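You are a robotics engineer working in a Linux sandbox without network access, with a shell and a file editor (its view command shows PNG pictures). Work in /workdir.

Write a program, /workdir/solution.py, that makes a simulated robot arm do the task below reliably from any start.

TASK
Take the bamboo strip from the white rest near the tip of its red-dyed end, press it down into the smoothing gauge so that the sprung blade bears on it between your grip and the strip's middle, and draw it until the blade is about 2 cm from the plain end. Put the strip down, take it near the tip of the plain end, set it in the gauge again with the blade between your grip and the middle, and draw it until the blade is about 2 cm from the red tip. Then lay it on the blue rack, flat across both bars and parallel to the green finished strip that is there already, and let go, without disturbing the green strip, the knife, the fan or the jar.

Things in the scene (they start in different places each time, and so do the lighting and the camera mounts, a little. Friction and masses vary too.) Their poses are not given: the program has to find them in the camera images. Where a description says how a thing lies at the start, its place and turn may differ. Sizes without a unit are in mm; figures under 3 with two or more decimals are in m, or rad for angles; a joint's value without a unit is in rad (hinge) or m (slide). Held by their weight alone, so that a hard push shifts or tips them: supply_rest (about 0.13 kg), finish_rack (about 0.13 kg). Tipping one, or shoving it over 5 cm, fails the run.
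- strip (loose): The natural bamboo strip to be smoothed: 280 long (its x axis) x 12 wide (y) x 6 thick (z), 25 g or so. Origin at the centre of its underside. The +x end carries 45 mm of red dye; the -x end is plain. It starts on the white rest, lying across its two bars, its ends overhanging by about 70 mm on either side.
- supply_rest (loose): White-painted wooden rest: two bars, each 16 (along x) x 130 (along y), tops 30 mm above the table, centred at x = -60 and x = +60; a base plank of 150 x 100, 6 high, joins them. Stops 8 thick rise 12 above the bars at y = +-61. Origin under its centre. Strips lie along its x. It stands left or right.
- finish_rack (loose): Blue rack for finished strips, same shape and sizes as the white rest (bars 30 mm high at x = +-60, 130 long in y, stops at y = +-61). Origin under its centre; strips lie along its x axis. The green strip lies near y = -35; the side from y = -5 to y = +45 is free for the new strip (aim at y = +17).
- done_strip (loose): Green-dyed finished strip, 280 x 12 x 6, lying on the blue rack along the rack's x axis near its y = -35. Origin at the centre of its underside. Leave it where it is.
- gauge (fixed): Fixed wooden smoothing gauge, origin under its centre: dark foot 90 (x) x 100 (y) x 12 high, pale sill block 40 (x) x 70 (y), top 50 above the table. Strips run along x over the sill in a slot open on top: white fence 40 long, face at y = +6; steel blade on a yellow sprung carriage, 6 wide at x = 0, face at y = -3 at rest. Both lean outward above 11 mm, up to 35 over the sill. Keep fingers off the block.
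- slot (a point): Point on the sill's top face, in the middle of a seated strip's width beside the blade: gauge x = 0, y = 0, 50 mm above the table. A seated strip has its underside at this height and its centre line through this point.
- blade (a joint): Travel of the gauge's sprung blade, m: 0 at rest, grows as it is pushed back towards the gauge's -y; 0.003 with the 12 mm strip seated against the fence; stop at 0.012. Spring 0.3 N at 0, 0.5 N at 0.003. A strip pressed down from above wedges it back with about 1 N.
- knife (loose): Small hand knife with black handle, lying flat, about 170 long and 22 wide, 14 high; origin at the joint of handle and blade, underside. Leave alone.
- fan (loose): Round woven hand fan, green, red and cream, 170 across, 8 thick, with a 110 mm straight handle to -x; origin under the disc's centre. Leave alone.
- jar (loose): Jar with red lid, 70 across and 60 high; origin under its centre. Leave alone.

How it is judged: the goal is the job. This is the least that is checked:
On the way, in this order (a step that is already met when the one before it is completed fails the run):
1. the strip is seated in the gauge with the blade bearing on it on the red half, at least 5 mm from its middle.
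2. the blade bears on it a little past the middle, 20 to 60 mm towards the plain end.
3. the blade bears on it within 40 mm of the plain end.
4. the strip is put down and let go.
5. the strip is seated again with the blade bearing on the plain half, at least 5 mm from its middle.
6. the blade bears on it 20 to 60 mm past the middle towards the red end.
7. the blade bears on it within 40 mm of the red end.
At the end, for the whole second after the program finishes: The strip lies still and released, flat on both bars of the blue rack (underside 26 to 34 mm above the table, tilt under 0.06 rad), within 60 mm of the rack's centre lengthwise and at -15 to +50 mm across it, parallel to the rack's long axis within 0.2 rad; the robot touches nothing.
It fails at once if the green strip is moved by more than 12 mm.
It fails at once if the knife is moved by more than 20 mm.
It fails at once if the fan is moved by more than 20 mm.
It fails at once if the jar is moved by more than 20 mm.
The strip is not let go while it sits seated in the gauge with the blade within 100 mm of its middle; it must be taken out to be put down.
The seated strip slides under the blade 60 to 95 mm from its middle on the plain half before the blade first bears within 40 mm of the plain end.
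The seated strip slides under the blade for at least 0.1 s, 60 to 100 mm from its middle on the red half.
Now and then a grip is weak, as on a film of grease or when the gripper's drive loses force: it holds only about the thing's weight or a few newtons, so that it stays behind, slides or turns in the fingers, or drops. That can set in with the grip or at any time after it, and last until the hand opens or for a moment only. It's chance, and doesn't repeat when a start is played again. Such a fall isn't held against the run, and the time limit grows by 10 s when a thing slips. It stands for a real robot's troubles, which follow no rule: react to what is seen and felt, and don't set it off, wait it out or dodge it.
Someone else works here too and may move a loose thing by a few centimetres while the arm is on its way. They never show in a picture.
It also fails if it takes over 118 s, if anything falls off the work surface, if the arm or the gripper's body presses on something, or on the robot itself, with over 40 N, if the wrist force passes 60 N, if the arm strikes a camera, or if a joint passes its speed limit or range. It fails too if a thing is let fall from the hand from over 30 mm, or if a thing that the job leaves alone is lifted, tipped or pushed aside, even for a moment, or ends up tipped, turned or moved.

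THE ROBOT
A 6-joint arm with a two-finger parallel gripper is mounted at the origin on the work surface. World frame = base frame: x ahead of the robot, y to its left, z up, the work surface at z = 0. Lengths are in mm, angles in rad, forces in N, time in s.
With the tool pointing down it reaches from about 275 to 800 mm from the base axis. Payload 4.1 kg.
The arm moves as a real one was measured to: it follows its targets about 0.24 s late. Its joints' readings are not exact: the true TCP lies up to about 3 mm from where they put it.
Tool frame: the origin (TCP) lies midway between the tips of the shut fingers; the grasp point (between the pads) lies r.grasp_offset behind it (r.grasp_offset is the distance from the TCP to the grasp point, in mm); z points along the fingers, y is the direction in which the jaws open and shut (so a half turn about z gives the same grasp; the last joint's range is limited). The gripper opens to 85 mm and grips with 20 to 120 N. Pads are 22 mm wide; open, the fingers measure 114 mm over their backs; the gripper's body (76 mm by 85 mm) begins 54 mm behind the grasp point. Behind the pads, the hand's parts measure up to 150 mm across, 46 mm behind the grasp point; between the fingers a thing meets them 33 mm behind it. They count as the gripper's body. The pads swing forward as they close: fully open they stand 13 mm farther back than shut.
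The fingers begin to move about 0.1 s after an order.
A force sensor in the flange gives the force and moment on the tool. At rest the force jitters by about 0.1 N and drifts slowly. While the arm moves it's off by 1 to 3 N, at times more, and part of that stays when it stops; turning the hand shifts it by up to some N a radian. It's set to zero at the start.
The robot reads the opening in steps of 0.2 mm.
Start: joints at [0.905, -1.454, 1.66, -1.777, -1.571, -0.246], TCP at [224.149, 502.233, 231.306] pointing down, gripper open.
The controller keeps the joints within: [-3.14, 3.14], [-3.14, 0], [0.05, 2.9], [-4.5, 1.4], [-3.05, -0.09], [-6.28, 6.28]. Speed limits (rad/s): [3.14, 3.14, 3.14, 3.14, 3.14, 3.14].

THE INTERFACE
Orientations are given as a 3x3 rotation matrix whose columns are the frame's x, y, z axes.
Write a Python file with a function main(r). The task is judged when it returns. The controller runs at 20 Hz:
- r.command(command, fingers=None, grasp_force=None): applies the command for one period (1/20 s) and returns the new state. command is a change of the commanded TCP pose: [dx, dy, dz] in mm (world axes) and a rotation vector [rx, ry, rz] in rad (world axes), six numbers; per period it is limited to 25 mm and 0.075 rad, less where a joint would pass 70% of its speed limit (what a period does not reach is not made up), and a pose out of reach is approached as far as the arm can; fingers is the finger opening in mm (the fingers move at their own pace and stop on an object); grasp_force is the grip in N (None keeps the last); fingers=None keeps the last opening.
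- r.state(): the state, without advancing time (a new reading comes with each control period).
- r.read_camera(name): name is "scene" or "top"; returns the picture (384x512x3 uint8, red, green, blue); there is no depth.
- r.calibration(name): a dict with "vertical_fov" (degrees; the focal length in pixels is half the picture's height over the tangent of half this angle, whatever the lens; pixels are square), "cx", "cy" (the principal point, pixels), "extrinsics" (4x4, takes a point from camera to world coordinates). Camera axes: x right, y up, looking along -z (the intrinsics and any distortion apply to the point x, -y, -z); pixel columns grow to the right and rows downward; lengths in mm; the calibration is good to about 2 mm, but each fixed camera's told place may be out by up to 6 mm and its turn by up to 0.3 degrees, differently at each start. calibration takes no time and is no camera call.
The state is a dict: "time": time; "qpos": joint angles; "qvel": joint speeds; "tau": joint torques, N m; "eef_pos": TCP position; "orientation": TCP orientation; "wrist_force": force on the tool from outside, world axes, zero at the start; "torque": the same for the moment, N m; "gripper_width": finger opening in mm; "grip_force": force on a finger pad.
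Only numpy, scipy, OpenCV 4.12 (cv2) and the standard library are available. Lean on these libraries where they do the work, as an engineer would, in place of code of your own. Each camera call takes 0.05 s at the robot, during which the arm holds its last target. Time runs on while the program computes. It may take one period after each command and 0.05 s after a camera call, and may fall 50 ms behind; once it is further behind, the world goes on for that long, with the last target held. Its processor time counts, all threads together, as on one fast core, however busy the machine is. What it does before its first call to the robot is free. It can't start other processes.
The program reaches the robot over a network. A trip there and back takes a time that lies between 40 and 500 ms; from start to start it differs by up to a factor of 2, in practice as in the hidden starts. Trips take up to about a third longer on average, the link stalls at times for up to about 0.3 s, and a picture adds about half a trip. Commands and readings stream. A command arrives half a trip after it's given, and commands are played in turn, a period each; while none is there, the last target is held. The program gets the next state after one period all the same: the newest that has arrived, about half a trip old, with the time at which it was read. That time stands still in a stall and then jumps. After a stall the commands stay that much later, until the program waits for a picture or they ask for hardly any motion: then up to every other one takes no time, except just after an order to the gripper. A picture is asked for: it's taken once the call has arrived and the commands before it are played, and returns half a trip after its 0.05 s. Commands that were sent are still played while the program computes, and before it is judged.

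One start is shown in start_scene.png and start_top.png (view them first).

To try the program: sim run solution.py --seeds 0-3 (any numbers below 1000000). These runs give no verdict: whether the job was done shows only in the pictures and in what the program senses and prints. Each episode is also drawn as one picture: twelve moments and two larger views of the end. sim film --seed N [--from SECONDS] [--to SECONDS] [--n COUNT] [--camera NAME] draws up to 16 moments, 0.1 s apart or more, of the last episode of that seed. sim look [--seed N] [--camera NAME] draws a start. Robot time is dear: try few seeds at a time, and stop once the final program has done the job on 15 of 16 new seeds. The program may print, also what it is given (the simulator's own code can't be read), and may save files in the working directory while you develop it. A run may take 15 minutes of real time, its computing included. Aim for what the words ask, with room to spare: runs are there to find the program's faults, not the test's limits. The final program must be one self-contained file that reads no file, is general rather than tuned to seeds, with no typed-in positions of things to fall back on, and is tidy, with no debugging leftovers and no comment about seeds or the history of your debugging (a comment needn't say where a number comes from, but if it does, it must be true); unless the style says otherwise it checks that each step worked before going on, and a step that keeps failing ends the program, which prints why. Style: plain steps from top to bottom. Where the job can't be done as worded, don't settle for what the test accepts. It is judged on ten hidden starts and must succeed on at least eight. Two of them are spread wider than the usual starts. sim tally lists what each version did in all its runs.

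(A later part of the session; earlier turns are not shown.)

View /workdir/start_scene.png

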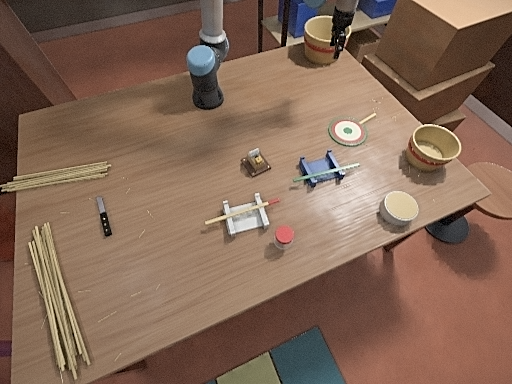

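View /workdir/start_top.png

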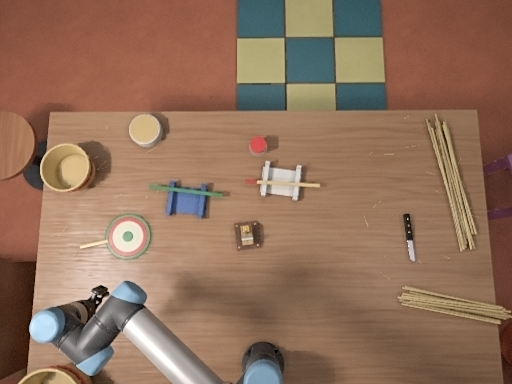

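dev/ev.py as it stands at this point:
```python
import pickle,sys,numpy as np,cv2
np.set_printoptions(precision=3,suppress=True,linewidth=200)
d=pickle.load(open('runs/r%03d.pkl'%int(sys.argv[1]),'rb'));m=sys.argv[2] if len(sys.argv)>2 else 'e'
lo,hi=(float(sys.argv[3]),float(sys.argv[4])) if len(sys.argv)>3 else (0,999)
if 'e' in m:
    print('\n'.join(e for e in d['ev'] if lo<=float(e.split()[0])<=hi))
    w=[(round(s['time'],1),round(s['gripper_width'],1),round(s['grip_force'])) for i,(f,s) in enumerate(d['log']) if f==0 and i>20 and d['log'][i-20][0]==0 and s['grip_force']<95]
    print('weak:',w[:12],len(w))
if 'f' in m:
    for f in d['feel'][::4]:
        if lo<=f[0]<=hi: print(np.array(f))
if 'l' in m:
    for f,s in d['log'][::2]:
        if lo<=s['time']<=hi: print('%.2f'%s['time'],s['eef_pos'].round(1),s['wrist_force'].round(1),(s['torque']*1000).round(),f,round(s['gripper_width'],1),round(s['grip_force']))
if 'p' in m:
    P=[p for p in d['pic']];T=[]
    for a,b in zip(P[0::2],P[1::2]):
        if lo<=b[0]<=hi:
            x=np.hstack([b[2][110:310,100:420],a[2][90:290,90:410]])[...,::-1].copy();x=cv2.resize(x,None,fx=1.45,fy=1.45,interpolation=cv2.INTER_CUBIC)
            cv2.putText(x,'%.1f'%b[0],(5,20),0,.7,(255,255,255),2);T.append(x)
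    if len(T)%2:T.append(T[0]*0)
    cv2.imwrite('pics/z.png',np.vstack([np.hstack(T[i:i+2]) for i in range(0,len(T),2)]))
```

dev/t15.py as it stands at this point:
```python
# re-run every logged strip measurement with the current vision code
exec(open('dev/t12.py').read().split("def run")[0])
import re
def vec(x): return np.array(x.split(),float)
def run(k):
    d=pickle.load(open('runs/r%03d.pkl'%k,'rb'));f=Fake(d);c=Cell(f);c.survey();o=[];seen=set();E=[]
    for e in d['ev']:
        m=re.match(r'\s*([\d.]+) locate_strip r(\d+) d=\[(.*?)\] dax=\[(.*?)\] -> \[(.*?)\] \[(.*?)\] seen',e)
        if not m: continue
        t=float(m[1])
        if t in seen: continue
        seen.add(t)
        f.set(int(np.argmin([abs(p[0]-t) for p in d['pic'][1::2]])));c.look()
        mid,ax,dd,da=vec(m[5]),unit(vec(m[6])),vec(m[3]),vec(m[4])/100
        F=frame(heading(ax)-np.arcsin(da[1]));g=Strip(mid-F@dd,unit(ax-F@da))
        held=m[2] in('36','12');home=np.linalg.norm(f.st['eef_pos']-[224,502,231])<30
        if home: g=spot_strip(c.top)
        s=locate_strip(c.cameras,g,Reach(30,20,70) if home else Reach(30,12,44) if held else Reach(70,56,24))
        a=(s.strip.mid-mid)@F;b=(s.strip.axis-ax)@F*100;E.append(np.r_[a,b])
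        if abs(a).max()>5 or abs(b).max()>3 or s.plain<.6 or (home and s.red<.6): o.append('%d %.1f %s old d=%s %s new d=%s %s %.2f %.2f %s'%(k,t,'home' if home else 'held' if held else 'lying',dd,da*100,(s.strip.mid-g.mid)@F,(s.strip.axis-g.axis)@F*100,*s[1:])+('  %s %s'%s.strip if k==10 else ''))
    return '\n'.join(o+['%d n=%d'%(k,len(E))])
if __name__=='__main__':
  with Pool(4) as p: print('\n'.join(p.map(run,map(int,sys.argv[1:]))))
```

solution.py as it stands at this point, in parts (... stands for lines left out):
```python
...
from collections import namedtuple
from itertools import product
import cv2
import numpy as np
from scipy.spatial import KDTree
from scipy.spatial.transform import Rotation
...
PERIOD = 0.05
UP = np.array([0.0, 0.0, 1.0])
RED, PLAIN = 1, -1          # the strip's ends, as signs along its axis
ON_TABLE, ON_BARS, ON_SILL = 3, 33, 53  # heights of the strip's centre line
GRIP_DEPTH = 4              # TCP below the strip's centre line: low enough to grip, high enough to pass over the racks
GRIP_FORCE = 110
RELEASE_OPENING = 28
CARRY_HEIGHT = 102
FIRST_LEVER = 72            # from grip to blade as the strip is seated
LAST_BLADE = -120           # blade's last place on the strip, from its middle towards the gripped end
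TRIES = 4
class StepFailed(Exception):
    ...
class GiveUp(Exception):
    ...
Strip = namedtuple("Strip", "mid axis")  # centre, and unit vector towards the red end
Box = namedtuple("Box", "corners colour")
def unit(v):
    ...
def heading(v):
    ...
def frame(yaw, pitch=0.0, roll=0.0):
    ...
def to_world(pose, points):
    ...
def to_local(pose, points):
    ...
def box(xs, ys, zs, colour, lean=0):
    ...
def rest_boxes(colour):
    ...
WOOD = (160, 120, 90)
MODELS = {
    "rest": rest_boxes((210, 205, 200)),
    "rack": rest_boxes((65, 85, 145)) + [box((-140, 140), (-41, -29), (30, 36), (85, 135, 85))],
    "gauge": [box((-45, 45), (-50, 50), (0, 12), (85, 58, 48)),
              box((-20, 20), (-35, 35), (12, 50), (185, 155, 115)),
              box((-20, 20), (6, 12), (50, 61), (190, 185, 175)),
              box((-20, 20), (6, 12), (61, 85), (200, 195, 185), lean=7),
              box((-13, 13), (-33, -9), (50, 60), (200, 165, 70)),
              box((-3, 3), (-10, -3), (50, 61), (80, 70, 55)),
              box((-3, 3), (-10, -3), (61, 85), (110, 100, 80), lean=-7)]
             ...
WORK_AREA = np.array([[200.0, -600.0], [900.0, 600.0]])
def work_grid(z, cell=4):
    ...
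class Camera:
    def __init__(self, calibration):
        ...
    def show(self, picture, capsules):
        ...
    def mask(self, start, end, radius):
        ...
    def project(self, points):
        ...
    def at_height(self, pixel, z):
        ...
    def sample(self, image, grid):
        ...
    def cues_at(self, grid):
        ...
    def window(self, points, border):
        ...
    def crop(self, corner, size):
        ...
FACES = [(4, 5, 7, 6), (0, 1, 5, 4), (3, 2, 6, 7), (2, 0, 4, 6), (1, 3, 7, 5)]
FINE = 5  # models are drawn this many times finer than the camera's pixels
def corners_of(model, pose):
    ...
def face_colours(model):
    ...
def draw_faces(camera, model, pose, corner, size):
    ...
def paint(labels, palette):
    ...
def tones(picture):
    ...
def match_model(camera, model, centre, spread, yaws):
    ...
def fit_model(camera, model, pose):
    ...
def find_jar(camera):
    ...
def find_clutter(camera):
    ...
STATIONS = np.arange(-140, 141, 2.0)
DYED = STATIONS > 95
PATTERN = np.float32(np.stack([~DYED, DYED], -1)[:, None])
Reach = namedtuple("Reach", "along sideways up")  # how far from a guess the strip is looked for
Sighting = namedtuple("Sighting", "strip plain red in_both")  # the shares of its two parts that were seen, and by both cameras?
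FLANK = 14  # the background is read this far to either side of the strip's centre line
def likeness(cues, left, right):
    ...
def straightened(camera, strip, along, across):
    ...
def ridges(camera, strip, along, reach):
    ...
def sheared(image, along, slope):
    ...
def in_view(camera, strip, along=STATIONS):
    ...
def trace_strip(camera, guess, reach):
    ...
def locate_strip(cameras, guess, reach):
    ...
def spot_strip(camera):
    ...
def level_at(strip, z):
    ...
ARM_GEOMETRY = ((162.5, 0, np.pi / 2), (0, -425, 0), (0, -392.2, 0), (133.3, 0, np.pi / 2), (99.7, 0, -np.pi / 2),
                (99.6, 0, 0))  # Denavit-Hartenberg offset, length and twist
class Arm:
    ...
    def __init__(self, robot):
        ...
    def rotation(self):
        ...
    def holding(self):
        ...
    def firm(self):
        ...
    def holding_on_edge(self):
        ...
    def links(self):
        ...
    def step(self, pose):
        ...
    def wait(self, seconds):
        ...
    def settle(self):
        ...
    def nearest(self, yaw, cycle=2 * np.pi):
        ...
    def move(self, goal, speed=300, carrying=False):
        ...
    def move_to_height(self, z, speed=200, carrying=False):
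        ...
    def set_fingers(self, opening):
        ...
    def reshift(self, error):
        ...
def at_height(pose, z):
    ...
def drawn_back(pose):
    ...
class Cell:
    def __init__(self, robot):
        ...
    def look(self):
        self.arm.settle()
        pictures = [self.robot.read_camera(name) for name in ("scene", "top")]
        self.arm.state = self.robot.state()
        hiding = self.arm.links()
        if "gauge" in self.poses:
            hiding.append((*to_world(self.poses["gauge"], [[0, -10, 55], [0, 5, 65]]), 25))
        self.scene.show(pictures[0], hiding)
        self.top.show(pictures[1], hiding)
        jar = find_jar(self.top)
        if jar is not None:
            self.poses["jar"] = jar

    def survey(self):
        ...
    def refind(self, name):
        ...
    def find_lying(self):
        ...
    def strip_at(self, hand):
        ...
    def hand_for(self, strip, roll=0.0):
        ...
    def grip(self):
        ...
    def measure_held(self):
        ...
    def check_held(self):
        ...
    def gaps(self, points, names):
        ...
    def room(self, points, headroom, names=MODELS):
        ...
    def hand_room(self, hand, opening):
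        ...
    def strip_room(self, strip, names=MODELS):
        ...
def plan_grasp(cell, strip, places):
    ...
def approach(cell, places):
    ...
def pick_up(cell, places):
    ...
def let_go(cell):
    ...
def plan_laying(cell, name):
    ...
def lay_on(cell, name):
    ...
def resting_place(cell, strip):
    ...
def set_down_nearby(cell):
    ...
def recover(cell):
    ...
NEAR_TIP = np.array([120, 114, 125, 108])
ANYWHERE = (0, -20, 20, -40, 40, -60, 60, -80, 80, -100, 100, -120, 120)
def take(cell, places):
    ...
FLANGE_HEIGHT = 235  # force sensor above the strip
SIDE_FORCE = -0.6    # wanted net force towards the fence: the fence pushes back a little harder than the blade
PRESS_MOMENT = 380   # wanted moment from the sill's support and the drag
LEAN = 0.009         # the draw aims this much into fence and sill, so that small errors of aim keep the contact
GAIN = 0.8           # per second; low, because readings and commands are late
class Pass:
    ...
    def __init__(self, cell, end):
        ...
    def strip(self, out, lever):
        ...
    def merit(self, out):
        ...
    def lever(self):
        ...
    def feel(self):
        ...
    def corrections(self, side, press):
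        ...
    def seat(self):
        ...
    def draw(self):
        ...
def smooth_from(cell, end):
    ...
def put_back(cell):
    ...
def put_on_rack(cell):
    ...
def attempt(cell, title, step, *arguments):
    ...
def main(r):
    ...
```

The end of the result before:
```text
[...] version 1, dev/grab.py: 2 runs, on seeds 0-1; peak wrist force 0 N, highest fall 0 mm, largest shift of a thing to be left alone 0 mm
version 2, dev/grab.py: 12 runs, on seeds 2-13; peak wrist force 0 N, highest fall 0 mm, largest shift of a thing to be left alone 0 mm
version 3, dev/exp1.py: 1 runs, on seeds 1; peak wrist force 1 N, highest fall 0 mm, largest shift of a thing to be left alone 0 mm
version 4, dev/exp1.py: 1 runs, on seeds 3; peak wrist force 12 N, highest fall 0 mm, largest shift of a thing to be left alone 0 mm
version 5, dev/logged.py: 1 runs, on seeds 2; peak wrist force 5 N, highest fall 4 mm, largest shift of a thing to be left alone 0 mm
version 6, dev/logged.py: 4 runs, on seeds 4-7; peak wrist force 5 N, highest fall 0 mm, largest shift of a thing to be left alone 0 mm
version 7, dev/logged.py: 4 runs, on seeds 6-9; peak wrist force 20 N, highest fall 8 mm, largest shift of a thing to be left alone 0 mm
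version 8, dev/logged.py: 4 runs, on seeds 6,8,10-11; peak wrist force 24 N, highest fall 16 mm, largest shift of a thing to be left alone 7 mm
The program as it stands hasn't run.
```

```bash
cd /workdir && cat dev/t12.py dev/inj.py && python3 - <<'E'
s=open('solution.py').read()
a='''        if "gauge" in self.poses:
            hiding.append('''
b='''        if "gauge" in self.poses and not (self.arm.holding and self.arm.pose[2] > 85):  # it cannot hide a strip above it
            hiding.append('''
assert a in s
open('solution.py','w').write(s.replace(a,b))
E
```

```text
import sys;sys.path.insert(0,'.')
from solution import *
import pickle,time
from multiprocessing import Pool
np.set_printoptions(precision=2,suppress=True,linewidth=200)
class Fake:
    def __init__(s,d):s.d=d;s.set(0)
    def set(s,i):
        s.P=s.d['pic'][2*i:2*i+2];s.t=s.P[1][0]
        s.st=next((x for f,x in s.d['log'] if x['time']>=s.t-.05),s.d['log'][-1][1])
    def calibration(s,n):return s.d['cal'][n]
    def state(s):return s.st
    def read_camera(s,n):return s.P[n=='top'][2]
Arm.settle=lambda s:None
def run(k):
    d=pickle.load(open('runs/r%03d.pkl'%k,'rb'));f=Fake(d);c=Cell(f);c.survey();P=dict(c.poses);o=[];good=[]
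    for i in range(1,len(d['pic'])//2):
        f.set(i);c.look()
        if k==7 and abs(f.t-38)<.2: cv2.imwrite('pics/z.png',cv2.resize(np.hstack([x.picture*(.6+.4*x.clear[...,None]) for x in c.cameras]).clip(0,255).astype(np.uint8)[...,::-1],None,fx=1.8,fy=1.8))
        for nm in('rest','rack'):
            if np.linalg.norm(f.st['eef_pos'][:2]-P[nm][:2])>200:continue
            p=P[nm]+[20,-25,.1]
            m=[match_model(cam,MODELS[nm],p[:2],(70,70),p[2]+np.arange(-3,4)*.12) for cam in c.cameras]
            j=int(m[1][0]>m[0][0]);q=fit_model(c.cameras[j],MODELS[nm],m[j][1])-P[nm]
            good.append(m[j][0])
            if np.hypot(*q[:2])>5 or abs(q[2])>.05 or m[j][0]<.6:o.append('%d %.1f %s %.2f %.2f %s %s -> %s'%(k,f.t,nm,m[0][0],m[1][0],m[0][1]-P[nm],m[1][1]-P[nm],q))
    return '\n'.join(o+['%d n=%d min %.2f'%(k,len(good),min(good,default=0))])
if __name__=='__main__':
  with Pool(4) as p: print('\n'.join(p.map(run,map(int,sys.argv[1:]))))

# emulated weak grips: PLAN = (grip number, seconds after closing, duration or None, hide in grip_force)
import json
_pl=json.load(open('/workdir/dev/plans.json'))
for _i in range(len(_pl)):
    try: open('/workdir/dev/claim%d'%_i,'x').close(); PLAN=_pl[_i]; break
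    except FileExistsError: pass
builtins.print('PLAN',PLAN)
INJ=dict(n=0,k=0,prev=85,on=False)
def inject(c,f,g):
    if f==0 and INJ['prev']!=0: INJ['n']+=1;INJ['k']=0
    INJ['prev']=f;INJ['k']+=1;t=INJ['k']/20
    on=f==0 and INJ['n']==PLAN[0] and t>=PLAN[1] and (PLAN[2] is None or t<PLAN[1]+PLAN[2])
    if on and not INJ['on']: note('INJECT')
    INJ['on']=on
    return c,(PLAN[4] if on else f),g
_c=Wrap.command
def _hide(st):
    if PLAN[3] and INJ['n']==PLAN[0] and INJ['prev']==0 and st['gripper_width']>2 and INJ['k']>20: st=dict(st,grip_force=108.)
    return st
Wrap.command=lambda s,*a:_hide(_c(s,*a))
Wrap.state=lambda s:_hide(s.r.state())
```

```bash
cd /workdir && cat > /tmp/p.py <<'E'
s=open('dev/t15.py').read()
s=s.replace("f.set(int(np.argmin([abs(p[0]-t) for p in d['pic'][1::2]])));c.look()","f.set(int(np.argmin([abs(p[0]-t) for p in d['pic'][1::2]])));c.arm.opening=0 if m[2] in('36','12') else 44;c.arm.state=f.st;c.arm.pose[:3]=f.st['eef_pos'];c.look()")
open('dev/t15.py','w').write(s)
E
python3 /tmp/p.py; OMP_NUM_THREADS=1 python3 dev/t15.py 1 2 3 4 5 6 7 8 9 10 11 12; for k in 9 10 11 12; do echo == $k; python3 dev/ev.py $k e | grep -E '>>|INJ'; done
```

```text
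1 n=12
2 22.7 held old d=[ 6.96 -1.84  5.  ] [ 0.    0.52 -0.22] new d=[-0.07 -2.15  5.72] [ 0.    1.09 -0.96] 0.97 0.09 False
2 n=12
3 24.3 held old d=[ 7.97 -1.54  3.65] [-0.01  1.57 -1.53] new d=[-0.02 -1.33  3.29] [-0.    0.7  -0.42] 0.99 0.19 True
3 n=12
4 n=36
5 n=14
6 24.2 held old d=[ 8.95 -1.39  3.52] [-0.01  1.96 -2.03] new d=[-0.03 -1.34  3.09] [-0.    1.23 -0.5 ] 0.99 0.14 True
6 n=12
7 24.8 held old d=[17.93  0.07  3.15] [ 0.02  0.01 -2.56] new d=[-0.09 -0.11  3.34] [ 0.03  0.06 -3.18] 0.99 0.25 True
7 43.7 lying old d=[  3.    -3.29 -28.24] [-0.14 -4.79  2.02] new d=[  1.99  -3.52 -27.24] [-0.11 -2.67 -3.96] 0.99 0.94 True
7 49.1 held old d=[3.   0.31 0.38] [-0.09 -1.09 -4.16] new d=[ 0.    0.07 -0.9 ] [-0.02 -0.08  1.65] 0.97 0.96 True
7 n=16
8 11.9 held old d=[-7.    1.72 -0.55] [-0.02 -0.01  1.79] new d=[ 0.    1.67 -0.44] [-0.02 -0.28  1.66] 0.97 0.18 True
8 21.6 held old d=[ 6.93 -1.71  5.2 ] [-0.02  0.01  1.15] new d=[-0.09 -1.71  4.62] [-0.01  0.01  0.67] 0.99 0.13 True
8 n=19
9 31.9 held old d=[28.55 -1.19 -8.44] [0.04 2.64 7.22] new d=[ 3.63 -2.23 -8.61] [0.02 2.86 6.77] 1.00 0.00 True
9 34.8 held old d=[-26.99   1.14  -9.47] [-0.05 -0.15  3.15] new d=[-23.95  -0.6   -6.04] [-0.3  -2.39  7.55] 0.91 0.01 False
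9 n=14
10 8.8 held old d=[-8.    0.1   5.97] [-0. -0. -0.] new d=[-0.    4.37 -0.47] [-0.02 -1.49  1.59] 0.94 0.23 False  [529.55 276.01  57.53] [0.01 1.   0.02]
10 21.5 held old d=[22.98 -0.2   0.75] [-0.01  0.19 -3.22] new d=[-0.01  0.08  0.88] [ 0.01 -0.13 -1.44] 0.82 0.06 False  [466.39 214.12  51.45] [ 0.24  0.97 -0.  ]
10 29.6 lying old d=[-2.    0.52  0.6 ] [-0.01 -0.14  1.26] new d=[0.   0.81 0.12] [-0.04  1.72 -2.14] 0.95 0.98 True  [515.7  282.17  33.12] [ 0.01  1.   -0.02]
10 36.7 held old d=[ 3.   -0.97  0.38] [-0.   -0.01  0.24] new d=[ 0.   -0.98  0.21] [-0.05 -0.1  -3.07] 0.94 0.97 True  [452.59 145.09 101.21] [ 0.23  0.97 -0.03]
10 40.4 lying old d=[ 30.38  11.36 -11.46] [-14.07  25.39 -29.5 ] new d=[-0.85  1.73  6.38] [ 0.01 -0.46  0.12] 0.89 0.90 True  [452.07 145.9   53.93] [ 0.23  0.96 -0.17]
10 42.9 lying old d=[-29.85  -1.72  18.4 ] [  6.5  -19.69  21.49] new d=[-31.14  -1.59  17.78] [  6.29 -27.88  28.56] 0.89 0.92 True  [452.28 147.43  53.87] [ 0.22  0.96 -0.19]
10 47.2 held old d=[23.24  3.69 -8.13] [ -7.56  20.52 -14.77] new d=[0.69 0.2  2.53] [0.5  0.15 1.91] 0.44 0.92 False  [452.59 149.46  82.02] [ 0.14  0.96 -0.24]
10 50.9 lying old d=[ 38.03  14.53 -21.32] [ -8.54  20.17 -17.01] new d=[ 5.98  3.04 -1.06] [0.11 2.17 0.35] 0.79 0.93 False  [450.85 155.24  53.43] [ 0.12  0.96 -0.26]
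10 52.7 lying old d=[-23.65  -3.44  14.6 ] [  4.15 -12.6   12.65] new d=[-36.17  -4.21  21.05] [  5.04 -25.66  26.64] 0.91 0.97 True  [450.48 152.73  54.22] [ 0.18  0.97 -0.16]
10 57.3 held old d=[ 31.93  18.47 -29.17] [-10.92  25.48 -16.95] new d=[-11.43   0.35   3.47] [2.5  0.74 9.65] 0.69 0.95 False  [449.35 154.34  76.24] [ 0.04  0.98 -0.2 ]
10 61.0 lying old d=[16.97  3.49 -8.2 ] [ -6.51  12.62 -13.96] new d=[-13.25   1.72   4.46] [-0.08 -1.16 -0.18] 0.79 0.55 False  [446.85 152.03  52.23] [ 0.06  0.95 -0.3 ]
10 63.9 home old d=[ 3.   -1.76 -0.25] [-0.17 -5.77 -0.81] new d=[-0.95 -0.2  28.15] [  3.35  -0.93 -17.59] 0.89 0.93 True  [447.26 151.69  53.15] [ 0.13  0.98 -0.18]
10 n=17
11 11.9 held old d=[-8.    1.18 -0.67] [-0.02 -0.41  2.05] new d=[-0.    1.23 -0.69] [-0.01 -0.    1.34] 0.94 0.35 True
11 45.1 held old d=[ 1.   -0.64  6.19] [-0.29 -0.51  7.59] new d=[-0.02 -0.47  5.73] [-0.08 -0.52  3.62] 0.95 0.99 True
11 53.3 lying old d=[ 9.    6.9  -7.23] [-0.03  1.33 -1.84] new d=[ 7.99  6.74 -3.92] [-0.02  1.27  1.6 ] 0.90 0.92 True
11 n=21
12 61.2 held old d=[ 2.94 -1.11  4.26] [-0.01  1.95 -0.86] new d=[-0.02  0.22  2.05] [-0.06  0.3   2.8 ] 0.91 0.07 False
12 n=24
== 9
  0.8 >>   0.8 s: find the strip
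  0.8 >>   0.8 s: smooth it, held by the red end
  9.1 >>   failed: the grip gave way
  9.1 >>   9.1 s: smooth it, held by the red end
 31.9 >>   blade -9 mm from the tip; fence felt over 80% of the draw, sill over 100%
 31.9 >>  31.9 s: put it down
 38.0 >>  38.0 s: smooth it, held by the plain end
 59.4 >>   blade 20 mm from the tip; fence felt over 100% of the draw, sill over 100%
 59.4 >>  59.4 s: lay it on the rack
 66.3 >>   on the rack at x = -27, y = 19, skew 0.01
 66.3 >>  66.3 s: done
== 10
  0.8 >>   0.8 s: find the strip
  0.8 >>   0.8 s: smooth it, held by the red end
 21.5 >>   blade -3 mm from the tip; fence felt over 100% of the draw, sill over 100%
 21.5 >>  21.5 s: put it down
 27.1 >>  27.1 s: smooth it, held by the plain end
 36.9 INJECT
 37.2 >>   failed: the grip gave way
 37.2 >>  37.2 s: smooth it, held by the plain end
 38.2 >>   the strip is not in the hand
 49.6 >>   failed: the strip is not to be seen in the hand
 49.6 >>  49.6 s: smooth it, held by the plain end
 59.8 >>   failed: the strip is not to be seen in the hand
 59.8 >>  59.8 s: smooth it, held by the plain end
 63.9 >>   failed: the strip is not to be seen
 63.9 >> Stopped: could not smooth it, held by the plain end: the strip is not to be seen
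== 11
  0.9 >>   0.9 s: find the strip
  0.9 >>   0.9 s: smooth it, held by the red end
 21.5 >>   blade 19 mm from the tip; fence felt over 100% of the draw, sill over 100%
 21.5 >>  21.5 s: put it down
 27.4 >>  27.4 s: smooth it, held by the plain end
 40.5 INJECT
 44.2 >>   failed: the strip does not seat against fence and sill
 44.2 >>  44.2 s: smooth it, held by the plain end
 47.4 >>   the strip has slipped in the fingers
 85.3 >>   blade 22 mm from the tip; fence felt over 100% of the draw, sill over 100%
 85.3 >>  85.3 s: lay it on the rack
 92.9 >>   on the rack at x = -1, y = 19, skew 0.00
 92.9 >>  92.9 s: done
== 12
  0.9 >>   0.9 s: find the strip
  0.9 >>   0.9 s: smooth it, held by the red end
 11.8 INJECT
 12.8 >>   failed: the strip has slipped in the fingers
 12.8 >>  12.8 s: smooth it, held by the red end
 13.9 >>   the grip is too poor to carry the strip
 27.6 >>   failed: the grip gave way
 27.6 >>  27.6 s: smooth it, held by the red end
 61.2 >>   blade 19 mm from the tip; fence felt over 100% of the draw, sill over 100%
 61.2 >>  61.2 s: put it down
 67.8 >>  67.8 s: smooth it, held by the plain end
 74.9 >>   failed: the grip gave way
 74.9 >>  74.9 s: smooth it, held by the plain end
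 95.3 >>   blade 21 mm from the tip; fence felt over 100% of the draw, sill over 100%
 95.3 >>  95.3 s: lay it on the rack
103.1 >>   on the rack at x = -2, y = 19, skew 0.00
103.1 >> 103.1 s: done
```

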